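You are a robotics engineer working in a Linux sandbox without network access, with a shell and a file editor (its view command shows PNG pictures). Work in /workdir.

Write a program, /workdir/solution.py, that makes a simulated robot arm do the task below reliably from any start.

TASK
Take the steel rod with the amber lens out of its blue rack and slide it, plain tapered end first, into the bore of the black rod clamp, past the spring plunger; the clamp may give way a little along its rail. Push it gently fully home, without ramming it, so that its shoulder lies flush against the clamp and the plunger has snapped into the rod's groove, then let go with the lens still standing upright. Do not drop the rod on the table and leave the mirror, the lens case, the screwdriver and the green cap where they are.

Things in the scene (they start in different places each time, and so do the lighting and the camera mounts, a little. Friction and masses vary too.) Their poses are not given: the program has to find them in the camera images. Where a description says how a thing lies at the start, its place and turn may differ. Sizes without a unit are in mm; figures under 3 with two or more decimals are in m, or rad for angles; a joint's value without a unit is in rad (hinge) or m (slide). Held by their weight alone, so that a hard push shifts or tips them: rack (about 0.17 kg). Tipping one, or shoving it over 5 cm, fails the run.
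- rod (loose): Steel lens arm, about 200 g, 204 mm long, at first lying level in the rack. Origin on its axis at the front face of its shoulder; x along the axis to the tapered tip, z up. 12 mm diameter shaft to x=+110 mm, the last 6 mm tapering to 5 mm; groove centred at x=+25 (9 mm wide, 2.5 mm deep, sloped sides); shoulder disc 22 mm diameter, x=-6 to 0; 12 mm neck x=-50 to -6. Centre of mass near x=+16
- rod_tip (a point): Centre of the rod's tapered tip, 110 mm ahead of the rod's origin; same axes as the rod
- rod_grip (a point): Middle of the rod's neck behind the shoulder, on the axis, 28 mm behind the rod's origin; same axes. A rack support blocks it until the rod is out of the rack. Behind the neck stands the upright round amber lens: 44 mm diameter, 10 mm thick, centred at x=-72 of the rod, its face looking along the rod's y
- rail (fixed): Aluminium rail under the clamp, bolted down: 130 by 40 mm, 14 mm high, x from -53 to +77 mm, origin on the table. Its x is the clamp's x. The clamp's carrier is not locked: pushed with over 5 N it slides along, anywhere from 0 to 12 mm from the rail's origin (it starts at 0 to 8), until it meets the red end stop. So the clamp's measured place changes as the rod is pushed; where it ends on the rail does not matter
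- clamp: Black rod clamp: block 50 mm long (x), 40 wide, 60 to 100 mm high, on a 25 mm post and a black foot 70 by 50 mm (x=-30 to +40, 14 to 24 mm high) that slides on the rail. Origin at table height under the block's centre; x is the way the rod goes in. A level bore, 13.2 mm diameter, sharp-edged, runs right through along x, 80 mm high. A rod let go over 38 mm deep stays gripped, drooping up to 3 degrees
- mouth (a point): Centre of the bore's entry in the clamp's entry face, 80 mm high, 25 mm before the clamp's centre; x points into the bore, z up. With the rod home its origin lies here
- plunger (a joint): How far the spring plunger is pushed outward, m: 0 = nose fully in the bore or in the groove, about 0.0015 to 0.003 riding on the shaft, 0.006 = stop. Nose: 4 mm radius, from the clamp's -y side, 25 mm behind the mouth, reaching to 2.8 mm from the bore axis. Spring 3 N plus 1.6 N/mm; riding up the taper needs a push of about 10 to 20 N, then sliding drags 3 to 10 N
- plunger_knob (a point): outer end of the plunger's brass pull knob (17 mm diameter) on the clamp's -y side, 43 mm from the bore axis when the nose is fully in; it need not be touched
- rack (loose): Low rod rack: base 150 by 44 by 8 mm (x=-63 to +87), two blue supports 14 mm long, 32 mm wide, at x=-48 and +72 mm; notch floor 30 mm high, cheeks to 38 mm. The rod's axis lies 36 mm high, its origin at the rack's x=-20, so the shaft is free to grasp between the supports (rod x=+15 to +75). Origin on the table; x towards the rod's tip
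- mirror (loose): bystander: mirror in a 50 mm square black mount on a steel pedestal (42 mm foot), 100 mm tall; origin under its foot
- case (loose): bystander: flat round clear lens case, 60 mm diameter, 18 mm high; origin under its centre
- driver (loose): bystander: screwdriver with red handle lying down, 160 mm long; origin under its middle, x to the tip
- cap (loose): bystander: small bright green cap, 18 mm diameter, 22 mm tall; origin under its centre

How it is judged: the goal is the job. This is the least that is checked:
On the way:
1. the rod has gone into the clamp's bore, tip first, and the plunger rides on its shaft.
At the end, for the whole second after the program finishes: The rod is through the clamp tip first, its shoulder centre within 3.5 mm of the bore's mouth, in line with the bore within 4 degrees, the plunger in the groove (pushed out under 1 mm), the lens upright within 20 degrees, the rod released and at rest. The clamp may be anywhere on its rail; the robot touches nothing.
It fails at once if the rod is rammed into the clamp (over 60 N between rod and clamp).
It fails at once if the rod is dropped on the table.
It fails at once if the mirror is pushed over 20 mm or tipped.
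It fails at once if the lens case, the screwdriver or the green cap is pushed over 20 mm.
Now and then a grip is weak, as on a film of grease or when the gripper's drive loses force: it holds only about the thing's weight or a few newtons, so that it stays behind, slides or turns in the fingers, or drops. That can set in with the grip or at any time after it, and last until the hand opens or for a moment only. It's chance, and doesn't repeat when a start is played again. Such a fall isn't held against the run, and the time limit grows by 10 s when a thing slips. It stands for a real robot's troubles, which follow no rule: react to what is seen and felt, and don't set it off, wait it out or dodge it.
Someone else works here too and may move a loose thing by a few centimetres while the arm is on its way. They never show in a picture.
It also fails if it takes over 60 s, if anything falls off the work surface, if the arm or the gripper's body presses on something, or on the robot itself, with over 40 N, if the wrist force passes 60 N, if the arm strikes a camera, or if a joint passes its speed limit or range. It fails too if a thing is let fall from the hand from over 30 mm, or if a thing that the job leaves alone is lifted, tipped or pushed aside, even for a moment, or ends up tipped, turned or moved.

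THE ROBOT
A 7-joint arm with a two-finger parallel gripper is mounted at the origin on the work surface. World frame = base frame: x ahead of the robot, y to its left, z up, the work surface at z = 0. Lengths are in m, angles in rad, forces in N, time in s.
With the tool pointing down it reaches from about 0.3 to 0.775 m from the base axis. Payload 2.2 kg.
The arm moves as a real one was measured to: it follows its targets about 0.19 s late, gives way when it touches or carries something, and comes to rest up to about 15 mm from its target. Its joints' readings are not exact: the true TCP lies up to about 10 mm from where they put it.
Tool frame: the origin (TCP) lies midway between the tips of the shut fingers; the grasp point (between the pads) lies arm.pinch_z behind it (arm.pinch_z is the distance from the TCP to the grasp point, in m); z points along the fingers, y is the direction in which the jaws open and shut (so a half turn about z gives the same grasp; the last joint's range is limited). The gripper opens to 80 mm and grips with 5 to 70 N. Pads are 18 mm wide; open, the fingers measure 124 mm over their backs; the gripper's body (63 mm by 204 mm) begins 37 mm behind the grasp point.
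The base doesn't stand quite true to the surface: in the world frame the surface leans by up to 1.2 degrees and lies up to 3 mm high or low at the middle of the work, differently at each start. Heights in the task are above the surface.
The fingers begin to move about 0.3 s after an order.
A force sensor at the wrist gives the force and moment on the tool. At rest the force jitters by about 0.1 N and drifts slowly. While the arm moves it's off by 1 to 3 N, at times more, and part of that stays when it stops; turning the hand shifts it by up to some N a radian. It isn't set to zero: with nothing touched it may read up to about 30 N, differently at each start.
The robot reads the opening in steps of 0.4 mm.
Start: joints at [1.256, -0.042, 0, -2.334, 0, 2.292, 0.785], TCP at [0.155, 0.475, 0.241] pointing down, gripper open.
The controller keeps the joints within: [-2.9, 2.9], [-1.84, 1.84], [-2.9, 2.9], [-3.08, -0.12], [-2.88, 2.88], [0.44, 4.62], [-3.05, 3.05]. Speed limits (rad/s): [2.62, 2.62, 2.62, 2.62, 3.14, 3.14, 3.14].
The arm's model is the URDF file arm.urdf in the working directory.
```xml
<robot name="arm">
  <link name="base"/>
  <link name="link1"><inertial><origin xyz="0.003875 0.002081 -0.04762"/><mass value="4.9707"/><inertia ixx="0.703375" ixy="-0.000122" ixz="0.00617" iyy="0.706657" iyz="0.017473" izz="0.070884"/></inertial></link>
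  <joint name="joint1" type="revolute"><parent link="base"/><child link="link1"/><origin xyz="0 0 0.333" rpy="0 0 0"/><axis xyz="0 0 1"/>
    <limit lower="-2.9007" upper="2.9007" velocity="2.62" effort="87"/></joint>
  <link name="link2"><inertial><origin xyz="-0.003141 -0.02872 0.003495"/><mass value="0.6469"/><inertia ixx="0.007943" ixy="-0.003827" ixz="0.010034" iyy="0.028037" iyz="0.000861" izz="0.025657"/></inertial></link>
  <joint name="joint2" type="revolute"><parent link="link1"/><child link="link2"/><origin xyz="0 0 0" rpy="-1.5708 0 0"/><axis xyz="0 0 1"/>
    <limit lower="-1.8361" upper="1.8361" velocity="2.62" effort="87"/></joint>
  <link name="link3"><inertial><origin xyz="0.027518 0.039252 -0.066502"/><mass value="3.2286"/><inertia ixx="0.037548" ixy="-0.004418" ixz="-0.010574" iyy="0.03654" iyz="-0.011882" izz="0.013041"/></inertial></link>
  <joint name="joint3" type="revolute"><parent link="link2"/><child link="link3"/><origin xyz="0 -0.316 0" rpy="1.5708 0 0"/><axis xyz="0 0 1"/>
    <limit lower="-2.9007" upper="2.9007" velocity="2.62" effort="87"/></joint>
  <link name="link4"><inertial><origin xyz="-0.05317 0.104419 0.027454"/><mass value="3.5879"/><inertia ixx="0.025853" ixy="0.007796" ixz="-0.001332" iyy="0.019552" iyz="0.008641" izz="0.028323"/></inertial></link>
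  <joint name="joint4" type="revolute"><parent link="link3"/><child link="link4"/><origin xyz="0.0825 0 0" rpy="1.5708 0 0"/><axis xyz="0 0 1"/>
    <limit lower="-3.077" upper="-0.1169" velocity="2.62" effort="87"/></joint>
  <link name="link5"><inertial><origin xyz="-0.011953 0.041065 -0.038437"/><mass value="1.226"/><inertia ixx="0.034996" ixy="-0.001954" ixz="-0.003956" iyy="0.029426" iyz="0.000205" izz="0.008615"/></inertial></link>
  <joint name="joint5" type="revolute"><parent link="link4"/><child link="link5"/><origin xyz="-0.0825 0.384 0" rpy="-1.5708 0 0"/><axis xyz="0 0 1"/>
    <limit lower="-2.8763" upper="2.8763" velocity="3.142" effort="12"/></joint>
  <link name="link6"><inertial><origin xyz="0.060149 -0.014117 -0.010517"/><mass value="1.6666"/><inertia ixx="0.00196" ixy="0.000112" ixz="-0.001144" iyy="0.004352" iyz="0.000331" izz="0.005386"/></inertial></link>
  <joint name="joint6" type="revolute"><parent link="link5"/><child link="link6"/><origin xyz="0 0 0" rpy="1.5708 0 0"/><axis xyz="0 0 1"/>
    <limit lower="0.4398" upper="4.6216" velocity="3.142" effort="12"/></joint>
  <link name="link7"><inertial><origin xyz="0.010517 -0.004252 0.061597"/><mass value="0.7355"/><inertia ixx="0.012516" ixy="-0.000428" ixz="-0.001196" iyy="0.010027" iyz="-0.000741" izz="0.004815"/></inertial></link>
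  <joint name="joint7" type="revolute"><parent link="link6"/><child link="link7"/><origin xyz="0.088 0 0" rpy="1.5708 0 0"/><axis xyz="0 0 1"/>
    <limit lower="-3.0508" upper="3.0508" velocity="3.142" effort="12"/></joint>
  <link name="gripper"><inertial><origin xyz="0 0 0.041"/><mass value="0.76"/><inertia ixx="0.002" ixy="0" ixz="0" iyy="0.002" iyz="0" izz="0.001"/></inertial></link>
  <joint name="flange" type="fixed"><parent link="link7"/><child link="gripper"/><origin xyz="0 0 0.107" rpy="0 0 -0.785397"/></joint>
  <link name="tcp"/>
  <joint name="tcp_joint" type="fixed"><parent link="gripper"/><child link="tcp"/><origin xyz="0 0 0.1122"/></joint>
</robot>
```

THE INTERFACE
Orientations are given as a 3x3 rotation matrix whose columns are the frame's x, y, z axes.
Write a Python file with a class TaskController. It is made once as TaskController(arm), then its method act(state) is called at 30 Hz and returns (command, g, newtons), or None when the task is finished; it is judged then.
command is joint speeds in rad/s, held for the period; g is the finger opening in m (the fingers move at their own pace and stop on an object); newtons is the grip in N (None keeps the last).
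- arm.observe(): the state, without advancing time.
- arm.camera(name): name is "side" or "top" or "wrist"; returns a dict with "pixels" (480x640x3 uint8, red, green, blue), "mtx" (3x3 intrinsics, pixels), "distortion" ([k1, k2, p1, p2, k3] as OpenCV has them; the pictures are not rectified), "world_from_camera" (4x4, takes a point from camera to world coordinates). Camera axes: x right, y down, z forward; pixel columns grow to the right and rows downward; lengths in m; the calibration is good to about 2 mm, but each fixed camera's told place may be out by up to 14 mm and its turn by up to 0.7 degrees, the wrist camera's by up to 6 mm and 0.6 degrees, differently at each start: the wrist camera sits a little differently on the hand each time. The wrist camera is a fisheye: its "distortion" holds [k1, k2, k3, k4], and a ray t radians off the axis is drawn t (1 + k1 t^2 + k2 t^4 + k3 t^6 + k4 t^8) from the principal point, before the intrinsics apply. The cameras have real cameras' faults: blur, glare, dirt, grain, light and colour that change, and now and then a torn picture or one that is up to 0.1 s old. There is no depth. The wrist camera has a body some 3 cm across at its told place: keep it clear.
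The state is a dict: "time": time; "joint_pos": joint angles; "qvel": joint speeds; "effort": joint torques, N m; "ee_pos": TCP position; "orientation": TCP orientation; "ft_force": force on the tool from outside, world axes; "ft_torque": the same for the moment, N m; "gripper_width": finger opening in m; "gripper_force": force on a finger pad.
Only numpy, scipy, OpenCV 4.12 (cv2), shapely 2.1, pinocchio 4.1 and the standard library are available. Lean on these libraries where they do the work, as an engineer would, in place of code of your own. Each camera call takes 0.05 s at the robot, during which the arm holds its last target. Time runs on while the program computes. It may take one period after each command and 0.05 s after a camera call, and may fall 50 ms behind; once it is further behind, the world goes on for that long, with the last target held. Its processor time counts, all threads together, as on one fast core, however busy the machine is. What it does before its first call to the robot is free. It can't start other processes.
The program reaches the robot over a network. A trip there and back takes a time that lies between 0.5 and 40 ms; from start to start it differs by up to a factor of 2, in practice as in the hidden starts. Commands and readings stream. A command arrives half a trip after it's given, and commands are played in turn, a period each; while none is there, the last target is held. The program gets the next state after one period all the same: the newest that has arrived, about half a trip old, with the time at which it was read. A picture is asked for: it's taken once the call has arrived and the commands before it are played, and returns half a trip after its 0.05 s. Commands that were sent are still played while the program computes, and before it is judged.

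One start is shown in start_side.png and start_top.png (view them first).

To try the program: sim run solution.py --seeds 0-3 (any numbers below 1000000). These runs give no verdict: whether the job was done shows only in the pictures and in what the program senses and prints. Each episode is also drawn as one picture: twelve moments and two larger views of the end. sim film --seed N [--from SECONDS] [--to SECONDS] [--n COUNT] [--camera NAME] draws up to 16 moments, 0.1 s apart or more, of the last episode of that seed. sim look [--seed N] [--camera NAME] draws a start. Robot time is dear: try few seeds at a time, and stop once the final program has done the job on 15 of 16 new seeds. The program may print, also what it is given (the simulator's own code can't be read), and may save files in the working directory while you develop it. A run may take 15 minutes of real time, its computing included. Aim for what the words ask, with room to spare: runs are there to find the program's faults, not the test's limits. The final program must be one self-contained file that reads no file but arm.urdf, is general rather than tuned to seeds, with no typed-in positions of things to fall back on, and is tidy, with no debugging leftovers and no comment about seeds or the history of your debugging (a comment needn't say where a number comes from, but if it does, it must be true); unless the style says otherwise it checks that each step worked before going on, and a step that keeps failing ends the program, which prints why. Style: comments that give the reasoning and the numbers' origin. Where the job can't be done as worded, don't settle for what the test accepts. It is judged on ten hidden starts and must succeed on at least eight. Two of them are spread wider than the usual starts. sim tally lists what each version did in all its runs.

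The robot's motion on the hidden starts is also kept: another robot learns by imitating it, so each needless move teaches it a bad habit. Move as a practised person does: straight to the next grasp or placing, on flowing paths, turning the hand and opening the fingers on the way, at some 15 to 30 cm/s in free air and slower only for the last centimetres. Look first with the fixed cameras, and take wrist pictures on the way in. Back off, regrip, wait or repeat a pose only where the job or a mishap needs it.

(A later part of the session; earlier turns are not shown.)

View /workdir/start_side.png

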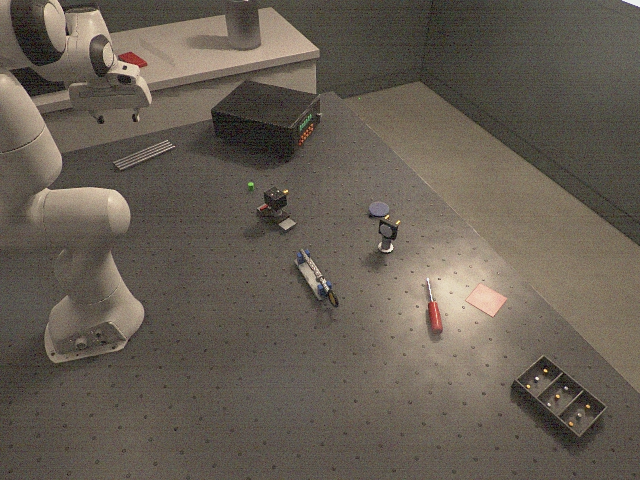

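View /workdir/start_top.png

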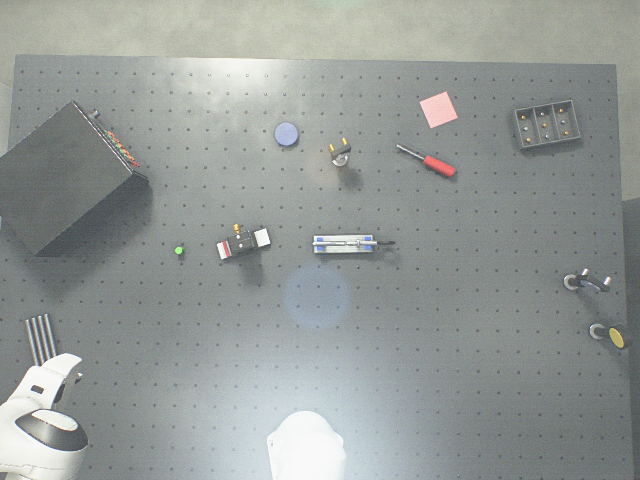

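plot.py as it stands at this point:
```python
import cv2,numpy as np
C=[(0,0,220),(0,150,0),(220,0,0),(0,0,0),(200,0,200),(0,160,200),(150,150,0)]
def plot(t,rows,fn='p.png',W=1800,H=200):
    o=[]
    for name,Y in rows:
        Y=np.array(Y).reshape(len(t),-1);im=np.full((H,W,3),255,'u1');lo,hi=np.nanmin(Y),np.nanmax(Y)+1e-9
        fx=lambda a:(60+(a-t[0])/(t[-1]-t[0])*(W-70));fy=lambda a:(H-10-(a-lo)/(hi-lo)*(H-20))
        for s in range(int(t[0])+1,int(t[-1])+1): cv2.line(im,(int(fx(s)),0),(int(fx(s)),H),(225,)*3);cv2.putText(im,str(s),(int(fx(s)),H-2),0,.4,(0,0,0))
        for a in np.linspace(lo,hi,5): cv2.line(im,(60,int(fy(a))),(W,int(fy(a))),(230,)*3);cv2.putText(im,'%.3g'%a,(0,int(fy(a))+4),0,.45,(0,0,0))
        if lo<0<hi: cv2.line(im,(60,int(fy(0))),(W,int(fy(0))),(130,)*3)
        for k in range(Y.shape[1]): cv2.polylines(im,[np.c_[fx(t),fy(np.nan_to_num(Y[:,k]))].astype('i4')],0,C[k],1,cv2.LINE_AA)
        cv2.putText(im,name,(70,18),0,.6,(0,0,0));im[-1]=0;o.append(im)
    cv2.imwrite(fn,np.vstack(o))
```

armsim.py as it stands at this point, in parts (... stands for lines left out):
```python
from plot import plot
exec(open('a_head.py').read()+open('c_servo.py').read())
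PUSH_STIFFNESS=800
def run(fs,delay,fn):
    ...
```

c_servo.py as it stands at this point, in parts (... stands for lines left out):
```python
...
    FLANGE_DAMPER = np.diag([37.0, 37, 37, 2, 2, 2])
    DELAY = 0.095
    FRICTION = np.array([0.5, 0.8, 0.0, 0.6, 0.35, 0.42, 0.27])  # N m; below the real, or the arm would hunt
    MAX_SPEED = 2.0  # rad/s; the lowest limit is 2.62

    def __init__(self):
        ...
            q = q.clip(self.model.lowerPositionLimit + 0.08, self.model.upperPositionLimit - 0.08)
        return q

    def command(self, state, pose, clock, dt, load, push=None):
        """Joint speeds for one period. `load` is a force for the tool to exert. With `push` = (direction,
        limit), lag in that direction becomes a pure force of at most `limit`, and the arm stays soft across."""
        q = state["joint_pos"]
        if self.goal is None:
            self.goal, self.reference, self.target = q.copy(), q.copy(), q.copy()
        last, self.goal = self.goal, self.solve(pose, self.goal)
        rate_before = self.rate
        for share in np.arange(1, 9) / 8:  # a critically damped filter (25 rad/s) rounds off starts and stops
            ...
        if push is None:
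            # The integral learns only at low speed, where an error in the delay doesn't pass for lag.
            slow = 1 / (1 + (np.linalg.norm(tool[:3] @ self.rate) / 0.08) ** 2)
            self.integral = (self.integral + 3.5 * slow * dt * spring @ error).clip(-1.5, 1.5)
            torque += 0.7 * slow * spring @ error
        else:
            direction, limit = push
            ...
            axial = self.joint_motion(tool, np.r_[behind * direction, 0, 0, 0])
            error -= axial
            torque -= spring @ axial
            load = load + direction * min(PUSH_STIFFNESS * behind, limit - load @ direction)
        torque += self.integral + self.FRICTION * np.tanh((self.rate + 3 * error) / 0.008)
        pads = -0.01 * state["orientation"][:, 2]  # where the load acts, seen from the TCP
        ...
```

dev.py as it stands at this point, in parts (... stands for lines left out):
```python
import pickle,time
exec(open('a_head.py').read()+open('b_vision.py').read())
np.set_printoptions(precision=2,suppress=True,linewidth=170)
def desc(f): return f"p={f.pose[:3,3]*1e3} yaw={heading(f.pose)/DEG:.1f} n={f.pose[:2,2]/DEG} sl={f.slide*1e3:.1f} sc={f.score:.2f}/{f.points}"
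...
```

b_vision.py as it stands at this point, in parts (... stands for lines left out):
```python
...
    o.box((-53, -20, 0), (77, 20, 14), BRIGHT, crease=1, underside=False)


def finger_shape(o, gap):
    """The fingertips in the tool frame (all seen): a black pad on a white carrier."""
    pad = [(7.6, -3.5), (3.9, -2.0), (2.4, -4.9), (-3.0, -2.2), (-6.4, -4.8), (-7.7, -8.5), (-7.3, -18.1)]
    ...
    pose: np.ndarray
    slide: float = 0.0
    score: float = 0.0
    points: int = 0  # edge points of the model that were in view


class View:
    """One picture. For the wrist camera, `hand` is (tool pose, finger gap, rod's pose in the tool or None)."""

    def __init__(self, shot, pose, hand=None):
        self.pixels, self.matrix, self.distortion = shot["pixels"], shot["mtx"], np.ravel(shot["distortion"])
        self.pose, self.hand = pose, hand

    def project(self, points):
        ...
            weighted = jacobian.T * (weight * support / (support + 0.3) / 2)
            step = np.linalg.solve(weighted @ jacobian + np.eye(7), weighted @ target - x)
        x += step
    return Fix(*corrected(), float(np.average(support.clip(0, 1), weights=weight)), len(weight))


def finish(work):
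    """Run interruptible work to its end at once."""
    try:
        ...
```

```bash
cd /workdir; python - <<'E'
s=open('c_servo.py').read()
s=s.replace("3.5 * slow","3 * slow").replace("0.7 * slow","0.45 * slow")
s=s.replace('''        if self.goal is None:
            self.goal, self.reference, self.target = q.copy(), q.copy(), q.copy()
''','')
s=s.replace('''    def command(self''','''    def rest_at(self, q):
        """Start afresh from where the arm is."""
        self.goal, self.reference, self.rate = q.copy(), q.copy(), np.zeros(7)
        self.history.clear()
        if self.target is None:
            self.target = q.copy()

    def command(self''')
s=s.replace("min(PUSH_STIFFNESS","min(self.PUSH_STIFFNESS").replace("    MAX_SPEED =","    PUSH_STIFFNESS = 700.0  # N/m, about the arm's own\n    MAX_SPEED =")
open('c_servo.py','w').write(s)
s=open('b_vision.py').read()
s=s.replace('''def finish(work)''','''def find_table(view, guess):
    """The table's pose from its square grid of dark holes, or None. The grid fills the picture, so it gives
    height and tilt far better than any one thing does; the heights of rod and bore above it are known."""
    pitch = 50 * MM  # seen, as is the holes' radius of about 3 mm
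    eye = apply(inverse(guess), view.pose[:3, 3])
    blur = max(0.8, 0.55 * view.matrix[0, 0] * 3 * MM / eye[2])
    grey = cv2.log(cv2.cvtColor(view.pixels[:340], cv2.COLOR_RGB2GRAY).astype(np.float32) + 10)  # above the hand
    dark = cv2.GaussianBlur(grey, (0, 0), 2 * blur) - cv2.GaussianBlur(grey, (0, 0), blur)
    peaks = (dark == cv2.dilate(dark, np.ones((9, 9), np.uint8))) & (dark > max(0.02, 5 * np.median(np.abs(dark[::5, ::5]))))
    r, c = np.array(np.nonzero(peaks[4:-4, 60:-60])) + [[4], [60]]
    xx, yy = dark[r, c + 1] + dark[r, c - 1] - 2 * dark[r, c], dark[r + 1, c] + dark[r - 1, c] - 2 * dark[r, c]
    xy = (dark[r + 1, c + 1] + dark[r - 1, c - 1] - dark[r + 1, c - 1] - dark[r - 1, c + 1]) / 4
    gx, gy = (dark[r, c + 1] - dark[r, c - 1]) / 2, (dark[r + 1, c] - dark[r - 1, c]) / 2
    det = np.maximum(xx * yy - xy ** 2, 1e-12)
    holes = np.c_[c - (yy * gx - xy * gy) / det, r - (xx * gy - xy * gx) / det][det > 0.19 * (xx + yy) ** 2]  # round ones
    if len(holes) < 10:
        return None
    yield

    # The scale and turn at which the spots repeat best, and the phase of that repeat, give a first pose.
    flat = (apply(inverse(guess), view.on_plane(holes, apply(guess, eye * (1, 1, 0))[2])) - eye) * (1, 1, 0)
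    off_centre = np.linalg.norm(flat, axis=1) / eye[2]
    near = off_centre < 1.5
    angles, scales = np.arange(-3, 3.1, 0.5) * DEG, np.arange(0.88, 1.12, 0.01)
    turned = np.array([flat[near] @ turn(a * Z)[:, :2] for a in angles])
    phase = (turned[:, None] * scales[:, None, None] * 2 * np.pi / pitch).astype(np.float32)
    repeat = np.einsum("asnc,n->asc", np.cos(phase) + 1j * np.sin(phase), np.exp(-off_centre[near] ** 2))
    a, s = np.unravel_index(np.abs(repeat).sum(2).argmax(), repeat.shape[:2])
    table = (guess @ frame(eye * (1, 1, 1 - scales[s]), turn(angles[a] * Z))
             @ frame((*np.angle(repeat[a, s]) * pitch / (2 * np.pi), 0)))
    yield

    rays = view.on_plane(holes, 0.0) - view.pose[:3, 3]
    for extent, tolerance in ((1.2, 8 * MM), (1.5, 5 * MM), (1.9, 3 * MM), (1.9, 2 * MM), (1.9, 1.5 * MM)):
        eye, local = apply(inverse(table), view.pose[:3, 3]), rays @ table[:3, :3]
        spots = eye - local * eye[2] / local[:, 2:]
        nodes = np.round(spots / pitch) * pitch
        good = (np.linalg.norm(spots - nodes, axis=1) < tolerance) & (off_centre < extent)
        if good.sum() < 6:
            return None
        nodes = nodes[good]
        uv = view.project(apply(table, nodes))
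        shift = (view.project(apply(table, nodes[:, None] + 1e-5 * np.eye(3))) - uv[:, None]).swapaxes(1, 2) / 1e-5
        miss = holes[good] - uv
        size = np.linalg.norm(miss, axis=1)
        weight = np.repeat(1 / np.hypot(1, size / (2 * np.median(size) + 0.1)), 2)
        jacobian = np.concatenate([shift, np.cross(nodes[:, None], shift)], 2).reshape(-1, 6)
        step = np.linalg.lstsq(jacobian * weight[:, None], miss.ravel() * weight, rcond=None)[0]
        table = table @ frame(step[:3], turn(step[3:]))
    if good.sum() < 11 or np.median(size) > 0.8 or table[2, 2] < np.cos(4 * DEG):
        return None
    # All holes look alike: number them so that the table has moved least beneath the camera.
    moved = apply(inverse(guess), table[:3, 3])
    return table @ frame(-np.round(moved / pitch) * pitch * (1, 1, 0))


def finish(work)''')
s=s.replace("    points: int = 0  # edge points of the model that were in view\n",'''    extent: float = 0.0  # summed weight of the model's edge points that were in view

    @property
    def evidence(self):
        """For choosing between rival fits; edges met by chance score about 0.25."""
        return (self.score - 0.25) * self.extent
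''').replace("weights=weight)), len(weight))","weights=weight)), weight.sum())")
open('b_vision.py','w').write(s)
E
sed -i 's/{f.points}/{f.extent:.0f}/' dev.py
cat > d_task.py <<'E'
# ---------------------------------------------------------------- what is where

TIP = 110 * MM  # places along the rod
SHAFT_GRIP = 17 * MM  # by the centre of mass, so that the rod has no reason to turn in the fingers
NECK_GRIP = -26 * MM  # leaves 11 mm between the pads and the shoulder, 15 between them and the lens
TRUSTED = 0.38  # least score of an edge fit that is believed
TOOL_DOWN = np.diag([1.0, -1, -1])  # tool x along the rod: the camera is on that side, and so sees tip and bore


def rod_in_bore(depth):
    """The pose, from the mouth, of a rod let go with its tip `depth` deep: it rests on the mouth's lower
    edge and tips until the bore's 1.2 mm of play is used up."""
    droop = np.arctan2(1.3 * MM, np.clip(depth - 6 * MM, 12 * MM, 50 * MM)) * (depth < 94 * MM)
    return frame(-0.6 * MM * Z, turn(-droop * Y)) @ frame((depth - TIP) * X)


def seated_shape(o, slide):
    """The rod, with the clamp's block hiding the 50 mm of it that begin at `slide`."""
    o.box((slide, -20, -20), (slide + 50, 20, 20), weight=0)
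    rod_shape(o)


class Scene:
    """Where things are, in the coordinates of the arm's own readings. Methods named see_* digest a picture."""

    def __init__(self):
        self.table, self.table_seen = frame(), False
        self.rack = self.clamp = self.mirror = None
        self.rack_range = self.clamp_range = np.inf  # from how near the wrist camera has measured them
        self.mount_errors = []
        self.holding = None  # the held rod's pose in the tool frame
        self.depth = None  # of the tip in the bore, once the rod is let go there

    @property
    def mount_error(self):
        return np.median(self.mount_errors, axis=0) if self.mount_errors else np.zeros(3)

    def survey(self, arm):
        """Rough places from the top camera; the side camera stands in where glare or dirt spoils that view."""
        models = {"rack": RACK_SPOTS, "clamp": CLAMP_SPOTS, "mirror": MIRROR_SPOTS}
        found = {name: Fix(frame()) for name in models}
        for camera in ("top", "top", "side", "top"):
            missing = [name for name in models if found[name].score < 0.65]
            if not missing:
                break
            shot = arm.camera(camera)
            view = View(shot, shot["world_from_camera"])
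            for name in missing:
                found[name] = max(found[name], finish(find_spots(view, models[name])), key=lambda fix: fix.score)
        for name in ("rack", "clamp"):
            if found[name].score < 0.35:
                raise Failure(f"the fixed cameras don't show the {name}")
        self.rack, self.clamp, self.mirror = found.values()
        self.clamp.slide = -4 * MM  # the middle of where it starts on its rail

    def standing(self, pose, height):
        """That pose, set upright with its origin `height` above the table."""
        local = inverse(self.table) @ pose
        return self.table @ frame((*local[:2, 3], height), turn(heading(local) * Z))

    def see_fingers(self, view):
        """Where the fingertips appear tells how far the camera sits from its told place."""
        tool, gap, _ = view.hand
        fix = yield from fit_edges(View(view.shot, view.pose, (tool, 1.0, None)), finger_shape, Fix(tool, gap),
                                   (3, 3, 3, 0, 0, 0, 0))
        if fix.score > TRUSTED:
            before = self.mount_error
            self.mount_errors.append(before - (inverse(tool) @ fix.pose)[:3, 3])
            view.pose = frame(tool[:3, :3] @ (self.mount_error - before)) @ view.pose

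    def see_table(self, view):
        """Tie the picture to the table. The joints' reading errors change from place to place, so the table
        seems to shift, and all on it is shifted along. But a picture may be 0.1 s old: the faster the hand
        moves, the more of the shift is put down to that, and goes into the picture's own pose."""
        table = yield from find_table(view, self.table)
        if table is None:
            return False
        if not self.table_seen:
            self.table, self.table_seen = table, True
        below = frame(view.pose[:3, 3] * (1, 1, 0))
        shift = inverse(below) @ table @ inverse(self.table) @ below
        share = 0.85 / (1 + (view.speed / 0.12) ** 2)
        shift = below @ frame(share * shift[:3, 3], turn(0.7 * share * pin.log3(shift[:3, :3]))) @ inverse(below)
        self.table = shift @ self.table
        for fix in (self.rack, self.clamp, self.mirror):
            fix.pose = shift @ fix.pose
        view.pose = self.table @ inverse(table) @ view.pose
        return True

    def measure(self, view, levelled, known, spots, shape, reach, swing, slide_spread):
        """Fit a standing thing where it was last known and, if `reach` allows, where its colours show it."""
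        guesses = [Fix(self.standing(known.pose, spots[0] * MM) if levelled else known.pose, known.slide)]
        if reach:
            rough = yield from find_spots(view, spots, guesses[0].pose, reach, swing)
            if rough.score > 0.3:
                guesses.append(Fix(self.standing(rough.pose, spots[0] * MM) if levelled else rough.pose, known.slide))
        height, tilt = (0.2, 0.05) if levelled else (2.5, 0.2)
        best = Fix(known.pose)
        for guess in guesses:
            fix = yield from fit_edges(view, shape, guess, (3, 3, height, tilt, tilt, 2, slide_spread), (25, 0, 0))
            best = max(best, fix, key=lambda f: f.evidence)
        return best if best.score > TRUSTED and best.extent > 60 else None

    def see_clamp(self, view, levelled):
        distance = np.linalg.norm(self.clamp.pose[:3, 3] - view.pose[:3, 3])
        if distance < 0.32 and view.sees(self.clamp.pose[None, :3, 3]).all():
            fix = yield from self.measure(view, levelled, self.clamp, CLAMP_SPOTS, clamp_shape, 0.05, 12 * DEG, 2.5)
            if fix:
                self.clamp, self.clamp_range = fix, distance

    def see_way_to_rack(self, view):
        if len(self.mount_errors) < 5 and view.hand[1] > 0.078:
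            yield from self.see_fingers(view)
        levelled = yield from self.see_table(view)
        distance = np.linalg.norm(self.rack.pose[:3, 3] - view.pose[:3, 3])
        if distance < 0.36 and view.sees(apply(self.rack.pose, 60 * MM * X[None])).all():
            # Someone may have moved the rack or the mirror, so both are searched for afresh each time.
            fix = yield from self.measure(view, levelled, self.rack, RACK_SPOTS, rack_shape, 0.09, 32 * DEG, 1)
            if fix:
                self.rack, self.rack_range = fix, distance
            if np.linalg.norm(self.mirror.pose[:3, 3] - self.rack.pose[:3, 3]) < 0.22 and distance > 0.18:
                fix = yield from find_spots(view, MIRROR_SPOTS, self.standing(self.mirror.pose, 75 * MM), 0.07, 32 * DEG)
                if fix.score > 0.7:
                    self.mirror = fix
        else:
            yield from self.see_clamp(view, levelled)

    def see_way_to_clamp(self, view):
        levelled = yield from self.see_table(view)
        yield from self.see_clamp(view, levelled)
        tool, gap, holding = view.hand
        view.hand = tool, gap, None
        view.pose = view.told
        fix = yield from fit_edges(view, rod_shape, Fix(tool @ holding), (0.7, 0.7, 0.1, 0, 0.1, 0.5, 0), (17, 0, 0))
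        yield from fit_edges(view, rod_shape, Fix(tool @ holding), (3, 0.5, 1.5, 0, 3, 0.3, 0), (17, 0, 0))
        if fix.score > TRUSTED and self.holding is not None:
            self.holding = inverse(tool) @ fix.pose

    def see_rod_in_bore(self, view):
        """How deep the rod is. Returns whether it was seen at all."""
        levelled = yield from self.see_table(view)
        yield from self.see_clamp(view, levelled)
        guess = Fix(self.clamp.pose @ rod_in_bore(self.depth), TIP - self.depth)
        fix = yield from fit_edges(view, seated_shape, guess, (3, 0.7, 0.5, 0, 0.3, 0.7, 0))
        if fix.score > TRUSTED:
            self.depth = TIP + (inverse(self.clamp.pose) @ fix.pose)[0, 3]
        return fix.score > TRUSTED

    def obstacles(self):
        """Points on the two things tall enough to meet the hand or the carried rod."""
        mirror = [(x, y, z) for x in (-26, 8) for y in (-25, 0, 25) for z in (0, 25)]
        clamp = [(x, y, z) for x in (0, 25, 50) for y in (-20, 20) for z in (0, 22)] + [(25, -45, 9)]
        return np.r_[apply(self.mirror.pose, np.array(mirror) * MM), apply(self.clamp.pose, np.array(clamp) * MM)]

    def clearance(self, pose, low, high):
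        """From the nearest obstacle to a box (mm) in the given frame; negative inside."""
        points = apply(inverse(pose), self.obstacles())
        outside = np.maximum(np.array(low) * MM - points, points - np.array(high) * MM)
        return (np.linalg.norm(outside.clip(0), axis=1) + outside.max(1).clip(None, 0)).min()

    def hand_clearance(self, tool):
        """For the gripper's body and for the camera."""
        return min(self.clearance(tool, (-32, -102, -200), (32, 102, -46)),
                   self.clearance(tool, (30, -15, -200), (88, 25, -73)))


# ---------------------------------------------------------------- the job

class TaskController:
    GRIP = 60.0  # N; the pads' friction has to carry the 20 N push past the plunger
    ROD_WEIGHT = 2.0

    def __init__(self, arm):
        self.arm, self.servo, self.scene = arm, Servo(), Scene()
        self.job = self.run()
        self.state = self.pose = None  # the newest readings; the tool pose wanted now
        self.gap, self.load, self.pushing = 0.08, np.zeros(3), None
        self.clock, self.dt = 0.0, DT
        self.forces = deque(maxlen=9)
        self.watcher = None  # what to do with wrist pictures; none are taken while it is None
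        self.shooting = self.analysis = self.result = None
        self.shot_time = -np.inf

    def act(self, state):
        self.state = state
        try:
            return next(self.job, None)
        except Failure as why:
            print(f"Giving up: {why}.")
            return None

    @property
    def tool(self):
        return frame(self.state["ee_pos"], self.state["orientation"])

    @property
    def time(self):
        return self.state["time"]

    # ------------------------------------------------------------ one period

    def wrist_view(self):
        shot = self.arm.camera("wrist")
        self.state = self.arm.observe()
        if self.camera_mount is None:  # the first picture is taken at rest, so its pose and the tool's agree
            self.camera_mount = inverse(self.tool) @ shot["world_from_camera"]
        tool = shot["world_from_camera"] @ inverse(self.camera_mount)
        speed = np.linalg.norm(self.servo.jacobian(self.state["joint_pos"], self.servo.tcp)[:3] @ self.state["qvel"])
        return View(shot, tool @ frame(self.scene.mount_error) @ self.camera_mount,
                    (tool, self.state["gripper_width"], self.scene.holding), speed)

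    def tick(self):
        """Send one command, then use the time left over for pictures."""
        self.clock += self.dt
        yield self.servo.command(self.state, self.pose, self.clock, self.dt, self.load, self.pushing), self.gap, self.GRIP
        self.forces.append(self.state["ft_force"])
        slices = 3
        if self.shooting:
            self.analysis, self.shot_time, slices = self.shooting(self.wrist_view()), self.time, 7
        try:
            for _ in range(slices if self.analysis else 0):
                next(self.analysis)
        except StopIteration as end:
            self.analysis, self.result = None, end.value
        self.shooting = self.watcher if self.analysis is None and self.time - self.shot_time > 0.22 else None
        # The target stands still for the 0.05 s of a picture. Making up half of that before and half after
        # keeps the arm's speed even. A longer hold-up is not made up.
        self.clock = max(self.clock, self.time - 0.12)
        self.dt = float(np.clip(self.time + (0.025 if self.shooting else 0) - self.clock, DT / 2, 2 * DT))

    def wait(self, seconds, until=lambda: False):
        end = self.time + seconds
        while self.time < end and not until():
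            yield from self.tick()

    def watch(self, watcher):
        """Change what pictures are used for, dropping any that is half digested."""
        self.watcher, self.shooting, self.analysis, self.result = watcher, None, None, None

    def look(self, watcher):
        """Digest one picture where the hand is."""
        self.watch(None)
        self.shooting = watcher
        yield from self.tick()
        yield from self.wait(5, lambda: self.analysis is None)
        return self.result

    # ------------------------------------------------------------ moves

    def travel(self, path, goal=None, speed=0.27, creep=(0.0, 0.05), end_speed=0.0, may_go=lambda left: True):
        """Follow a path, bending it smoothly to wherever `goal()` has got to. The last `creep[0]` are taken
        at speed `creep[1]`. `may_go(distance left)` is asked every period and can hold the hand back."""
        done = pace = 0.0
        bend, bend_rate = np.zeros(6), np.zeros(6)
        deadline = self.time + path.length / speed + 6
        while self.time < deadline:
            end = goal() if goal else path.end
            pending = np.r_[end[:3, 3] - path.end[:3, 3], pin.log3(end[:3, :3] @ path.end[:3, :3].T)] - bend
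            wanted = np.r_[capped(6 * pending[:3], 0.12), capped(6 * pending[3:], 0.7)]
            bend_rate += (wanted - bend_rate) * (1 - np.exp(-20 * self.dt))
            bend += bend_rate * self.dt
            unbent = np.linalg.norm(pending[:3]) + 0.1 * np.linalg.norm(pending[3:])  # at the rod's tip
            left = path.length - done
            allowed = min(speed, path.top_speed, np.sqrt(creep[1] ** 2 + 0.7 * max(left - creep[0], 0)),
                          np.sqrt(end_speed ** 2 + 0.7 * left) + 0.002)  # braking at 0.35 m/s^2
            if not may_go(left) or unbent > 0.5 * left + 1.5 * MM:
                allowed = min(allowed, max(pace - 0.8 * self.dt, 0))
            elif left <= 0:
                return
            pace = min(allowed, pace + 0.6 * self.dt)
            done = min(done + pace * self.dt, path.length)
            pose = path.at(done)
            self.pose = frame(pose[:3, 3] + bend[:3], turn(bend[3:]) @ pose[:3, :3])
            yield from self.tick()
        raise Failure("the wrist camera gives no steady place to go to")

    def push(self, distance, speed, limit):
        """Slide the rod up to `distance` along the bore, pushing with no more than `limit(distance gone)`.
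        Across the bore the arm stays soft, so the bore guides the rod. Returns how far the hand went."""
        axis, start, weight = self.scene.clamp.pose[:3, 0], self.pose, self.load
        zero = np.median(self.forces, axis=0)
        planned = felt = 0.0
        trail = deque(maxlen=9)
        deadline = self.time + distance / speed + 4
        while True:
            gone = (self.state["ee_pos"] - start[:3, 3]) @ axis
            felt += 0.4 * ((zero - self.state["ft_force"]) @ axis - felt)
            trail.append(gone)
            stalled = felt > 0.8 * limit(gone) and len(trail) == trail.maxlen and np.ptp(trail) < 0.4 * MM
            if stalled or gone > distance - 3 * MM or self.time > deadline:
                return gone
            planned = min(planned + speed * self.dt, gone + 25 * MM, distance + max(felt, 0) * 0.5 / Servo.PUSH_STIFFNESS)
            self.pose = frame(planned * axis) @ start
            # Answering half the resistance directly halves the spring's wind-up, and so the lurch when it ends.
            self.load, self.pushing = weight + 0.5 * max(felt, 0) * axis, (axis, limit(gone))
            yield from self.tick()

    def let_go(self, gap):
        """Ease off in the 0.3 s before the fingers move, and wait until they are off the rod."""
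        self.gap = gap
        axis, limit = self.pushing
        for share in np.linspace(1, 0, 9):
            self.pushing = axis, limit * share ** 2
            yield from self.tick()
        self.scene.holding, self.load, self.pushing, self.pose = None, np.zeros(3), None, self.tool
        self.servo.rest_at(self.state["joint_pos"])
        yield from self.wait(1, lambda: self.state["gripper_width"] > 13 * MM)

    def grasp_pose(self, rod, along, roll):
        """The tool pose that has the rod 1 mm above the middle of the pads, rolled about it by `roll`."""
        return rod @ frame(along * X, turn(roll * X) @ TOOL_DOWN) @ frame((self.arm.pinch_z + MM) * Z)

    def free_roll(self, rod, along, wanted=0.0):
        """The roll nearest to `wanted` that keeps the wide hand 15 mm from mirror and clamp, or as near to
        that as can be. At 25 degrees the hand's low end is still 25 mm above the table at the rack."""
        rolls = sorted(np.arange(-25, 25.1, 2.5) * DEG, key=lambda roll: abs(roll - wanted))
        room = []
        for roll in rolls:
            room.append(self.scene.hand_clearance(self.grasp_pose(rod, along, roll)))
            if room[-1] > 15 * MM:
                break
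        return rolls[int(np.argmax(room))]

    def close(self):
        """Shut the fingers; is the 12 mm rod between them?"""
        self.gap = 0.0
        yield from self.wait(1.3, lambda: self.state["gripper_force"] > 0.8 * self.GRIP)
        return 8 * MM < self.state["gripper_width"] < 14 * MM

    # ------------------------------------------------------------ steps

    def pick(self):
        scene = self.scene
        roll = 0.0

        def rod():
            return scene.rack.pose @ frame(scene.rack.slide * X)

        def goal():
            nonlocal roll
            if self.pose[2, 3] - rod()[2, 3] > 0.06:
                roll = self.free_roll(rod(), SHAFT_GRIP)
            return self.grasp_pose(rod(), SHAFT_GRIP, roll)

        def may_go(left):
            if left < 0.2:
                self.gap = min(self.gap, 0.05 if left > 8 * MM else 0.0)
            return left > 0.05 or scene.rack_range < 0.27

        end = goal()
        halfway = (self.pose[:3, 3] + end[:3, 3] + 0.15 * Z) / 2
        halfway[:2] *= max(1, 0.42 / np.linalg.norm(halfway[:2]))  # round the base, not across it
        self.watch(scene.see_way_to_rack)
        path = Path(self.pose, end, [halfway, end[:3, 3] + 0.15 * Z, end[:3, 3] + 0.06 * Z], (0, 0.1))
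        yield from self.travel(path, goal, creep=(0.025, 0.06), may_go=may_go)
        if not (yield from self.close()):
            raise Failure("the fingers missed the rod")
        yield from self.wait(0.3, lambda: self.analysis is None)
        scene.holding = inverse(self.tool) @ rod()
        self.roll = roll

    def way_to_bore(self, end):
        """The lowest and shortest curve on which rod and hand keep clear of mirror and clamp."""
        scene, start, axis = self.scene, self.pose[:3, 3], self.scene.clamp.pose[:3, 0]
        paths, room = [], []
        for rise, run_up in ((0, 0.045), (0, 0.08), (0, 0.12), (0.07, 0.07), (0.1, 0.1)):
            top = start + (end[2, 3] + rise - start[2]) * Z
            via = [(start + top) / 2, top + 5 * MM * Z, end[:3, 3] - run_up * axis + rise * Z,
                   end[:3, 3] - 0.7 * run_up * axis, end[:3, 3] - 0.02 * axis]
            paths.append(Path(self.pose, end, via, (0.02, 0.025)))
            poses = [paths[-1].at(d) for d in np.linspace(0.03, paths[-1].length - 0.02, 12)]
            room.append(min(min(scene.clearance(p @ scene.holding, (-94, -7, -22), (110, 7, 22)),
                                scene.hand_clearance(p) + 8 * MM) for p in poses))
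            if room[-1] > 15 * MM:
                break
        return paths[int(np.argmax(room))]

    def insert(self):
        scene, gap = self.scene, 3 * MM

        def goal():
            return scene.clamp.pose @ frame(-(TIP + gap) * X) @ inverse(scene.holding)

        def may_go(left):
            if self.state["gripper_width"] < 7 * MM:
                raise Failure("lost the rod")
            return left > 12 * MM or scene.clamp_range < 0.14

        self.load = self.ROD_WEIGHT * Z
        self.watch(scene.see_way_to_clamp)
        yield from self.travel(self.way_to_bore(goal()), goal, speed=0.22, creep=(0.022, 0.04), end_speed=0.04, may_go=may_go)
        self.watch(None)
        gone = yield from self.push(gap + 76 * MM, 0.04, lambda gone: 12 if gone < gap + 15 * MM else 32)
        shift = 12 * MM + scene.clamp.slide
        scene.clamp = Fix(scene.clamp.pose @ frame(shift * X), -12 * MM)
        if gone < 55 * MM:
            raise Failure("the rod won't go in")
        holding = scene.holding
        yield from self.let_go(0.036)
        scene.depth = TIP + (inverse(scene.clamp.pose) @ self.tool @ holding)[0, 3]

    def seat(self):
        scene = self.scene

        def goal():
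            return self.grasp_pose(scene.clamp.pose @ rod_in_bore(scene.depth), NECK_GRIP, self.roll)

        self.watch(scene.see_rod_in_bore)
        yield from self.travel(Path(self.pose, goal()), goal, speed=0.15)
        if not (yield from self.close()):
            raise Failure("the fingers missed the neck")
        self.watch(None)
        self.load = self.ROD_WEIGHT / 2 * Z
        self.pose = self.grasp_pose(scene.clamp.pose @ frame((scene.depth - TIP) * X), NECK_GRIP, self.roll)
        gone = yield from self.push(TIP - scene.depth + 20 * MM, 0.035, lambda gone: 18)
        print("short of home by", TIP - scene.depth - gone)
        scene.depth = TIP
        yield from self.let_go(0.04)
        self.watch(scene.see_rod_in_bore)
        yield from self.travel(Path(self.pose, frame(0.06 * Z) @ self.pose), speed=0.2)
        yield from self.look(scene.see_rod_in_bore)
        print("depth", scene.depth)

    def run(self):
        self.camera_mount = None
        self.scene.survey(self.arm)
        self.analysis = self.scene.see_way_to_rack(self.wrist_view())
        finish(self.analysis)
        self.state = self.arm.observe()
        self.pose, self.clock = self.tool, self.time - DT
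        self.servo.rest_at(self.state["joint_pos"])
        yield from self.pick()
        yield from self.insert()
        yield from self.seat()
E
python - <<'E'
s=open('b_vision.py').read()
s=s.replace("def __init__(self, shot, pose, hand=None):","def __init__(self, shot, pose, hand=None, speed=0.0):").replace("self.pose, self.hand = pose, hand","self.shot, self.pose, self.told, self.hand, self.speed = shot, pose, pose, hand, speed")
open('b_vision.py','w').write(s)
E
cat > e_debug.py <<'E'


import pickle,traceback,os
LOG=dict(ticks=[],fits=[],shots=[],tables=[],fixed=[]);NOW=[0]
def _idx(v): return next(i for i,s in enumerate(LOG['shots']) if s['shot'] is v.shot)
_fit=fit_edges
def fit_edges(view,shape,guess,spread,pivot=(0,0,0)):
    f=yield from _fit(view,shape,guess,spread,pivot)
    LOG['fits'].append(dict(t=NOW[0],i=_idx(view),pose=view.pose,hand=view.hand,shape=shape.__name__,guess=dict(guess.__dict__),fix=dict(f.__dict__),spread=spread,pivot=pivot));return f
_tab=find_table
def find_table(view,guess):
    f=yield from _tab(view,guess);LOG['tables'].append(dict(i=_idx(view),guess=guess,table=f));return f
_TC=TaskController
class _Arm:
    def __init__(s,a): s.a=a;s.pinch_z=a.pinch_z;s.observe=a.observe
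    def camera(s,n):
        c=s.a.camera(n)
        if n!='wrist': LOG['fixed'].append(c)
        return c
class TaskController(_TC):
    def __init__(s,arm): super().__init__(_Arm(arm));s.ph=None
    def wrist_view(s):
        v=super().wrist_view();LOG['shots'].append(dict(t=s.time,shot=v.shot,pose=v.pose,hand=v.hand,speed=v.speed,st=s.state));return v
    def act(s,st):
        NOW[0]=st['time']
        try: r=super().act(st)
        except Exception: print(traceback.format_exc());r=None
        g=s.job;n=[]
        while g is not None and hasattr(g,'gi_code'): n.append(g.gi_code.co_name);g=g.gi_yieldfrom
        ph='/'.join(x for x in n[1:] if x not in('tick','wait'))
        if ph!=s.ph: s.ph=ph;print(f'{st["time"]:.1f}:{ph}',end=' ')
        if r is not None: LOG['ticks'].append(dict(st,pose=s.pose,err=s.servo.error,u=r[0],gap=s.gap,clamp=s.scene.clamp.pose,ph=ph,holding=s.scene.holding))
        if r is None or st['time']>58:
            fn=f'/workdir/d/r_{abs(hash(LOG["fixed"][0]["world_from_camera"].tobytes()))}.pkl';pickle.dump(LOG,open(fn,'wb'));print('\n'+fn);r=None
        return r
E
cat > go.sh <<'E'
#!/bin/bash
cd /workdir; cat a_head.py b_vision.py c_servo.py d_task.py > solution.py; cat solution.py e_debug.py $2 > dbg.py
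sim run dbg.py --seeds $1 > o.txt; grep -v '/workdir/d/r_\|printed:' o.txt | sed 's/(forces smoothed.*limit)//'
python - <<'P'
import re,os
for b in re.split(r'(?m)^(?=seed \d+:)',open('o.txt').read()):
    m=re.match(r'seed (\d+):.*?(/workdir/d/r_\d+.pkl)',b,re.S)
    if m: os.rename(m[2],f'd/run{m[1]}.pkl')
P
E
chmod +x go.sh
cat > rep.py <<'E'
from dev import *
from plot import plot
import sys
exec(open('c_servo.py').read()+open('d_task.py').read())
def load(s): return pickle.load(open(f'd/run{s}.pkl','rb'))
def vw(L,f): return View(L['shots'][f['i']]['shot'],f['pose'],f['hand'])
if __name__=='__main__':
  L=load(sys.argv[1]);o=[];t0,t1=map(float,sys.argv[2:4]) if len(sys.argv)>2 else (0,99)
  for i,s in enumerate(L['shots']):
    if not t0<=s['t']<=t1: continue
    tb=[x for x in L['tables'] if x['i']==i];b=s['pose'][:3,3]*(1,1,0)
    print(f"#{i} t={s['t']:.2f} v={s['speed']:.3f} z={s['pose'][2,3]:.3f}",'table',[None if x['table'] is None else ((apply(x['table']@inverse(x['guess']),b)-b)*1e3,x['table'][:2,2]/DEG) for x in tb])
    F=[f for f in L['fits'] if f['i']==i];best={}
    for f in F:
        x=Fix(**f['fix'])
        if f['shape']=='rod_shape' and s['hand'][2] is not None: H=inverse(f['hand'][0])@x.pose;print('     held tip',apply(H,.11*X)*1e3,H[1:3,0]/DEG,f'{x.score:.2f}/{x.extent:.0f}')
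        elif f['shape']=='finger_shape': print('     fingers',(inverse(f['hand'][0])@x.pose)[:3,3]*1e3,round(x.score,2))
        else: print('    ',f['shape'][:-6],desc(x),f"@{f['t']:.2f}")
        if f['shape'] not in best or x.evidence>best[f['shape']][0].evidence: best[f['shape']]=x,f
    for k,(x,f) in best.items():
        if k!='finger_shape':
            im=draw(vw(L,f),[(globals()[k],x)],(320,320));cv2.putText(im,f'{i} {x.score:.2f}',(3,15),0,.5,(0,255,255));o.append(im)
  sheet(o,6)
  K=[a for a in L['ticks'] if t0<=a['time']<=t1];g=lambda k:np.array([a[k] for a in K]);t=g('time');C=K[-1]['clamp'];R=C[:3,:3]
  plot(t,[('speed',np.linalg.norm(np.gradient(g('ee_pos'),t,axis=0),axis=1)),('err mm',g('err')[:,:3]@R*1e3),('err deg',g('err')[:,3:]@R/DEG),('F',(g('ft_force')-g('ft_force')[0])@R),('M',(g('ft_torque')-g('ft_torque')[0])@R),('grip',np.c_[g('gripper_width')*1e3,g('gripper_force')]),('pos',(apply(inverse(C),g('ee_pos'))*1e3).clip(-120,30)),('dt',np.r_[0,np.diff(t)]),('u',g('u'))])
E
./go.sh 1; python rep.py 1
```

```text
seed 1: ran (13.63 s, 1.5 s of it while the program computed)
  peaks : {'wrist_N': 2.84, 'joint_speed': 0.28}
    0.0:pick/travel 4.7:pick/close 5.3:insert/travel Giving up: the wrist camera gives no steady place to go to.
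    12.2: 
seed 1 drawn, picture: /workdir/pics/film_16_1.png
1 run
#0 t=0.85 v=0.001 z=0.334 table [(array([-20.27, -21.8 ,  11.52]), array([ 0.69, -0.65]))]
     fingers [-1.45 -3.32 -0.1 ] 0.63
#1 t=1.02 v=0.009 z=0.333 table [(array([ 0.  , -0.01, -0.11]), array([ 0.7 , -0.64]))]
     fingers [ 0.   -0.04 -0.23] 0.6
#2 t=1.34 v=0.249 z=0.328 table [(array([-0.01, -0.37, -0.18]), array([ 0.63, -0.81]))]
     fingers [-0.09  0.04 -0.1 ] 0.61
#3 t=1.66 v=0.302 z=0.321 table [(array([ 0.31, -2.66,  3.06]), array([ 0.92, -1.09]))]
     fingers [-0.09  0.04  0.03] 0.62
#4 t=1.98 v=0.274 z=0.311 table [(array([-1.45, -2.15,  3.13]), array([ 0.88, -0.17]))]
     fingers [-0.13 -0.02  0.12] 0.64
#5 t=2.29 v=0.271 z=0.305 table [(array([-0.67, -5.25, -1.35]), array([ 0.34, -0.36]))]
#6 t=2.61 v=0.273 z=0.294 table [(array([-2.85, -4.67,  1.69]), array([0.66, 0.12]))]
     clamp p=[533.59 171.68  83.95] yaw=109.3 n=[ 0.68 -0.55] sl=-3.2 sc=0.17/142 @2.72
     clamp p=[537.23 159.91  83.77] yaw=108.1 n=[ 0.68 -0.55] sl=-2.7 sc=0.26/141 @2.75
#7 t=2.93 v=0.312 z=0.283 table [(array([-1.52, -8.01, -0.41]), array([ 0.23, -0.02]))]
     clamp p=[518.09 158.92  84.04] yaw=109.1 n=[ 0.65 -0.51] sl=-6.9 sc=0.17/174 @3.04
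     clamp p=[540.92 155.9   83.77] yaw=110.3 n=[ 0.65 -0.51] sl=-2.7 sc=0.28/163 @3.08
#8 t=3.26 v=0.306 z=0.267 table [(array([ -1.59, -11.37,   1.03]), array([ 0.41, -0.23]))]
     rack p=[543.85 -72.69  37.92] yaw=82.5 n=[ 0.63 -0.48] sl=0.4 sc=0.14/126 @3.38
     rack p=[544.5  -78.51  37.85] yaw=83.1 n=[ 0.63 -0.49] sl=-0.3 sc=0.21/121 @3.41
#9 t=3.59 v=0.273 z=0.242 table [(array([-4.19, -8.76,  1.17]), array([0.36, 0.55]))]
     rack p=[535.69 -81.35  38.34] yaw=82.9 n=[ 0.6  -0.38] sl=0.1 sc=0.24/202 @3.72
     rack p=[548.34 -83.23  38.19] yaw=82.9 n=[ 0.6  -0.39] sl=-0.3 sc=0.37/179 @3.75
#10 t=3.90 v=0.140 z=0.174 table [(array([-4.69, -7.96,  1.53]), array([0.41, 0.68]))]
     rack p=[534.68 -81.12  39.36] yaw=83.4 n=[ 0.55 -0.12] sl=-1.0 sc=0.17/286 @4.01
     rack p=[546.8  -86.56  39.11] yaw=83.1 n=[ 0.55 -0.11] sl=-1.9 sc=0.41/263 @4.04
#11 t=4.22 v=0.087 z=0.149 table [(array([-3.13, -5.16,  1.  ]), array([0.32, 0.49]))]
     rack p=[545.35 -88.6   40.01] yaw=83.2 n=[0.47 0.12] sl=-1.3 sc=0.49/243 @4.31
     rack p=[545.33 -88.6   40.01] yaw=83.2 n=[0.47 0.12] sl=-1.2 sc=0.49/243 @4.34
#12 t=4.57 v=0.062 z=0.136 table [(array([-1.86, -2.58,  0.24]), array([0.35, 0.66]))]
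     rack p=[544.01 -90.27  40.59] yaw=83.2 n=[0.42 0.37] sl=-0.2 sc=0.52/278 @4.60
     rack p=[544.01 -90.27  40.6 ] yaw=83.2 n=[0.42 0.37] sl=-0.2 sc=0.52/278 @4.63
#13 t=4.88 v=0.004 z=0.121 table [(array([-0.41, -0.67,  0.21]), array([0.39, 0.67]))]
     rack p=[543.49 -90.71  41.  ] yaw=83.2 n=[0.41 0.55] sl=0.1 sc=0.57/250 @4.92
     rack p=[543.5  -90.71  41.  ] yaw=83.2 n=[0.41 0.55] sl=0.1 sc=0.56/248 @4.95
#14 t=5.20 v=0.005 z=0.121 table [(array([-0.24, -0.1 ,  0.04]), array([0.32, 0.65]))]
     rack p=[543.53 -90.73  41.13] yaw=83.2 n=[0.36 0.62] sl=0.1 sc=0.57/226 @5.23
     rack p=[543.49 -90.73  41.13] yaw=83.2 n=[0.36 0.62] sl=0.1 sc=0.54/228 @5.27
#15 t=5.52 v=0.030 z=0.121 table [(array([0.17, 0.03, 0.04]), array([0.36, 0.6 ]))]
     held tip [ 93.39  -0.22 -10.62] [0.08 0.37] 0.69/86
     held tip [96.02 -0.55  2.65] [0.08 7.41] 0.58/92
#16 t=5.83 v=0.203 z=0.148 table [(array([-0.31,  0.22,  0.53]), array([0.23, 0.27]))]
     held tip [ 93.44  -0.19 -10.6 ] [0.05 0.38] 0.74/86
     held tip [96.03 -0.52  2.46] [0.06 7.76] 0.65/92
#17 t=6.15 v=0.178 z=0.162 table [(array([ 1.41, -0.22,  0.64]), array([0.11, 0.71]))]
     held tip [ 93.49  -0.23 -10.58] [0.04 0.38] 0.62/86
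     held tip [95.9  -0.54  2.37] [0.02 7.7 ] 0.63/92
#18 t=6.47 v=0.061 z=0.162 table [(array([2.65, 0.51, 1.05]), array([0.14, 0.51]))]
     clamp p=[519.4  149.42  83.84] yaw=110.2 n=[0.23 0.55] sl=0.2 sc=0.17/89 @6.50
     clamp p=[532.93 152.53  83.78] yaw=100.6 n=[0.22 0.55] sl=-5.8 sc=0.30/96 @6.53
     held tip [ 93.77  -0.07 -10.54] [0.16 0.4 ] 0.56/86
     held tip [91.96 -0.37 -7.5 ] [0.   2.12] 0.70/84
#19 t=6.78 v=0.026 z=0.160 table [(array([1.25, 0.37, 0.42]), array([0.2 , 0.45]))]
     clamp p=[517.92 155.23  84.19] yaw=112.6 n=[0.21 0.49] sl=-2.4 sc=0.19/94 @6.82
     clamp p=[535.31 152.74  84.21] yaw=101.2 n=[0.21 0.49] sl=-5.2 sc=0.25/120 @6.85
     held tip [ 93.31  -0.07 -10.48] [0.15 0.42] 0.56/86
     held tip [95.9  -0.5   2.53] [0.04 7.49] 0.62/92
#20 t=7.11 v=0.001 z=0.162 table [(array([0.34, 0.06, 0.14]), array([0.19, 0.38]))]
     clamp p=[519.39 158.14  84.32] yaw=108.8 n=[0.2  0.42] sl=-4.2 sc=0.23/100 @7.14
     clamp p=[530.23 154.05  84.31] yaw=98.5 n=[0.2  0.43] sl=-6.5 sc=0.19/116 @7.17
     held tip [ 93.5   -0.11 -10.44] [0.11 0.44] 0.64/86
     held tip [95.59 -0.42  2.47] [0.11 7.63] 0.62/92
#21 t=7.42 v=0.003 z=0.162 table [(array([0.06, 0.01, 0.02]), array([0.19, 0.4 ]))]
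     clamp p=[520.44 158.45  84.32] yaw=109.1 n=[0.2  0.41] sl=-4.2 sc=0.22/99 @7.46
     clamp p=[530.33 154.28  84.31] yaw=98.7 n=[0.19 0.41] sl=-6.8 sc=0.19/114 @7.49
     held tip [ 93.54  -0.13 -10.4 ] [0.09 0.45] 0.63/86
     held tip [95.67 -0.44  2.72] [0.08 7.75] 0.62/92
#22 t=7.74 v=0.002 z=0.162 table [(array([-0.03, -0.02, -0.04]), array([0.19, 0.4 ]))]
     clamp p=[519.58 158.1   84.3 ] yaw=109.1 n=[0.19 0.4 ] sl=-0.6 sc=0.22/101 @7.78
     clamp p=[530.53 154.26  84.28] yaw=98.2 n=[0.19 0.4 ] sl=-6.6 sc=0.20/113 @7.81
     held tip [ 93.53  -0.14 -10.36] [0.09 0.47] 0.62/86
     held tip [95.68 -0.45  2.71] [0.07 7.73] 0.62/92
#23 t=8.06 v=0.001 z=0.162 table [(array([-0.02, -0.01,  0.01]), array([0.17, 0.41]))]
     clamp p=[519.18 157.93  84.33] yaw=109.0 n=[0.18 0.41] sl=-4.2 sc=0.22/101 @8.09
     clamp p=[530.43 154.55  84.27] yaw=97.8 n=[0.18 0.41] sl=-6.8 sc=0.19/116 @8.12
     held tip [ 93.55  -0.14 -10.33] [0.09 0.48] 0.62/86
     held tip [95.69 -0.46  2.76] [0.06 7.75] 0.62/92
#24 t=8.38 v=0.001 z=0.162 table [(array([0.  , 0.02, 0.02]), array([0.18, 0.41]))]
     clamp p=[518.06 157.71  84.31] yaw=108.2 n=[0.18 0.41] sl=-0.5 sc=0.20/100 @8.41
     clamp p=[531.09 153.26  84.31] yaw=99.9 n=[0.18 0.41] sl=-5.8 sc=0.18/112 @8.44
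     held tip [ 93.58  -0.12 -10.29] [0.11 0.5 ] 0.63/86
     held tip [95.51 -0.41  2.96] [0.11 7.92] 0.62/92
#25 t=8.69 v=0.002 z=0.162 table [(array([-0.01, -0.03, -0.  ]), array([0.18, 0.39]))]
     clamp p=[519.21 158.22  84.33] yaw=108.4 n=[0.18 0.4 ] sl=-0.6 sc=0.18/100 @8.72
     clamp p=[531.24 153.1   84.31] yaw=100.2 n=[0.18 0.4 ] sl=-5.9 sc=0.19/113 @8.76
     held tip [ 93.54  -0.14 -10.24] [0.09 0.51] 0.64/86
     held tip [95.49 -0.4   2.84] [0.12 7.84] 0.61/92
#26 t=9.01 v=0.003 z=0.162 table [(array([ 0.02,  0.02, -0.03]), array([0.17, 0.43]))]
     clamp p=[518.61 158.14  84.3 ] yaw=108.2 n=[0.17 0.41] sl=-0.8 sc=0.21/100 @9.04
     clamp p=[530.52 154.67  84.24] yaw=98.0 n=[0.17 0.42] sl=-6.9 sc=0.21/116 @9.07
     held tip [ 93.65  -0.13 -10.21] [0.1  0.53] 0.65/86
     held tip [95.57 -0.41  2.62] [0.12 7.79] 0.62/92
#27 t=9.32 v=0.002 z=0.162 table [(array([0.03, 0.02, 0.02]), array([0.19, 0.41]))]
     clamp p=[518.43 158.01  84.31] yaw=107.3 n=[0.18 0.41] sl=-0.5 sc=0.19/100 @9.36
     clamp p=[530.89 153.25  84.31] yaw=100.0 n=[0.18 0.42] sl=-6.1 sc=0.20/113 @9.39
     held tip [ 93.48  -0.14 -10.16] [0.09 0.55] 0.63/86
     held tip [95.54 -0.41  2.72] [0.11 7.79] 0.61/92
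#28 t=9.64 v=0.000 z=0.163 table [(array([-0.04, -0.05, -0.02]), array([0.18, 0.4 ]))]
     clamp p=[518.6  158.07  84.32] yaw=107.5 n=[0.18 0.41] sl=-4.3 sc=0.21/100 @9.68
     clamp p=[530.59 154.33  84.28] yaw=98.6 n=[0.18 0.41] sl=-6.8 sc=0.22/114 @9.71
     held tip [ 93.61  -0.14 -10.12] [0.1  0.56] 0.64/86
     held tip [95.71 -0.46  2.72] [0.06 7.64] 0.60/92
#29 t=9.97 v=0.002 z=0.163 table [(array([ 0.03, -0.06, -0.03]), array([0.19, 0.38]))]
     clamp p=[519.23 158.18  84.3 ] yaw=109.7 n=[0.19 0.39] sl=-1.0 sc=0.19/100 @10.00
     clamp p=[531.71 152.16  84.28] yaw=101.9 n=[0.19 0.39] sl=-5.3 sc=0.22/115 @10.03
     held tip [ 93.64  -0.14 -10.09] [0.1  0.57] 0.64/86
     held tip [95.81 -0.46  2.78] [0.06 7.62] 0.60/92
#30 t=10.28 v=0.001 z=0.163 table [(array([-0.02,  0.04,  0.02]), array([0.18, 0.41]))]
     clamp p=[518.82 158.03  84.32] yaw=108.7 n=[0.18 0.4 ] sl=-4.5 sc=0.21/100 @10.32
     clamp p=[531.32 153.63  84.25] yaw=100.1 n=[0.18 0.41] sl=-6.3 sc=0.18/113 @10.35
     held tip [ 93.65  -0.15 -10.05] [0.1  0.59] 0.65/86
     held tip [95.72 -0.45  2.71] [0.08 7.62] 0.60/92
#31 t=10.60 v=0.002 z=0.163 table [(array([ 0.01,  0.04, -0.02]), array([0.15, 0.46]))]
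     clamp p=[518.5  158.21  84.25] yaw=108.1 n=[0.17 0.44] sl=-4.6 sc=0.20/99 @10.68
     clamp p=[535.65 151.94  84.26] yaw=103.7 n=[0.16 0.44] sl=-4.2 sc=0.26/124 @10.72
     held tip [ 93.68  -0.16 -10.02] [0.09 0.6 ] 0.67/86
     held tip [95.71 -0.44  2.73] [0.07 7.6 ] 0.59/92
#32 t=10.93 v=0.002 z=0.163 table [(array([ 0.03,  0.  , -0.01]), array([0.17, 0.45]))]
     clamp p=[518.83 158.62  84.23] yaw=110.6 n=[0.17 0.44] sl=-1.6 sc=0.20/100 @10.97
     clamp p=[531.76 152.49  84.22] yaw=101.4 n=[0.17 0.45] sl=-5.5 sc=0.23/113 @11.00
     held tip [93.52 -0.16 -9.98] [0.08 0.62] 0.63/86
     held tip [95.53 -0.42  2.84] [0.1  7.79] 0.62/92
#33 t=11.25 v=0.001 z=0.163 table [(array([-0.02,  0.01,  0.03]), array([0.16, 0.45]))]
     clamp p=[518.46 158.2   84.25] yaw=108.3 n=[0.16 0.45] sl=-4.7 sc=0.20/100 @11.28
     clamp p=[534.65 151.41  84.21] yaw=99.8 n=[0.16 0.44] sl=-3.6 sc=0.24/128 @11.32
     held tip [93.72 -0.16 -9.95] [0.08 0.63] 0.68/86
     held tip [95.55 -0.43  2.89] [0.08 7.71] 0.62/92
#34 t=11.57 v=0.001 z=0.163 table [(array([ 0.  , -0.04, -0.02]), array([0.16, 0.43]))]
     clamp p=[519.05 158.34  84.26] yaw=109.5 n=[0.16 0.44] sl=-1.2 sc=0.18/101 @11.60
     clamp p=[531.56 152.82  84.24] yaw=101.3 n=[0.16 0.44] sl=-5.8 sc=0.21/113 @11.63
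     held tip [93.72 -0.17 -9.92] [0.08 0.64] 0.67/86
     held tip [95.78 -0.46  2.75] [0.06 7.64] 0.60/92
#35 t=11.88 v=0.002 z=0.163 table [(array([ 0.02, -0.  ,  0.  ]), array([0.16, 0.44]))]
     clamp p=[519.12 158.41  84.25] yaw=109.5 n=[0.16 0.44] sl=-1.2 sc=0.18/101 @11.92
     clamp p=[530.47 154.44  84.23] yaw=98.5 n=[0.16 0.44] sl=-6.8 sc=0.21/113 @11.95
     held tip [93.73 -0.17 -9.89] [0.08 0.65] 0.66/86
     held tip [95.77 -0.47  2.86] [0.05 7.64] 0.60/92
#36 t=12.20 v=0.002 z=0.163 table [(array([0.02, 0.05, 0.  ]), array([0.17, 0.45]))]
```

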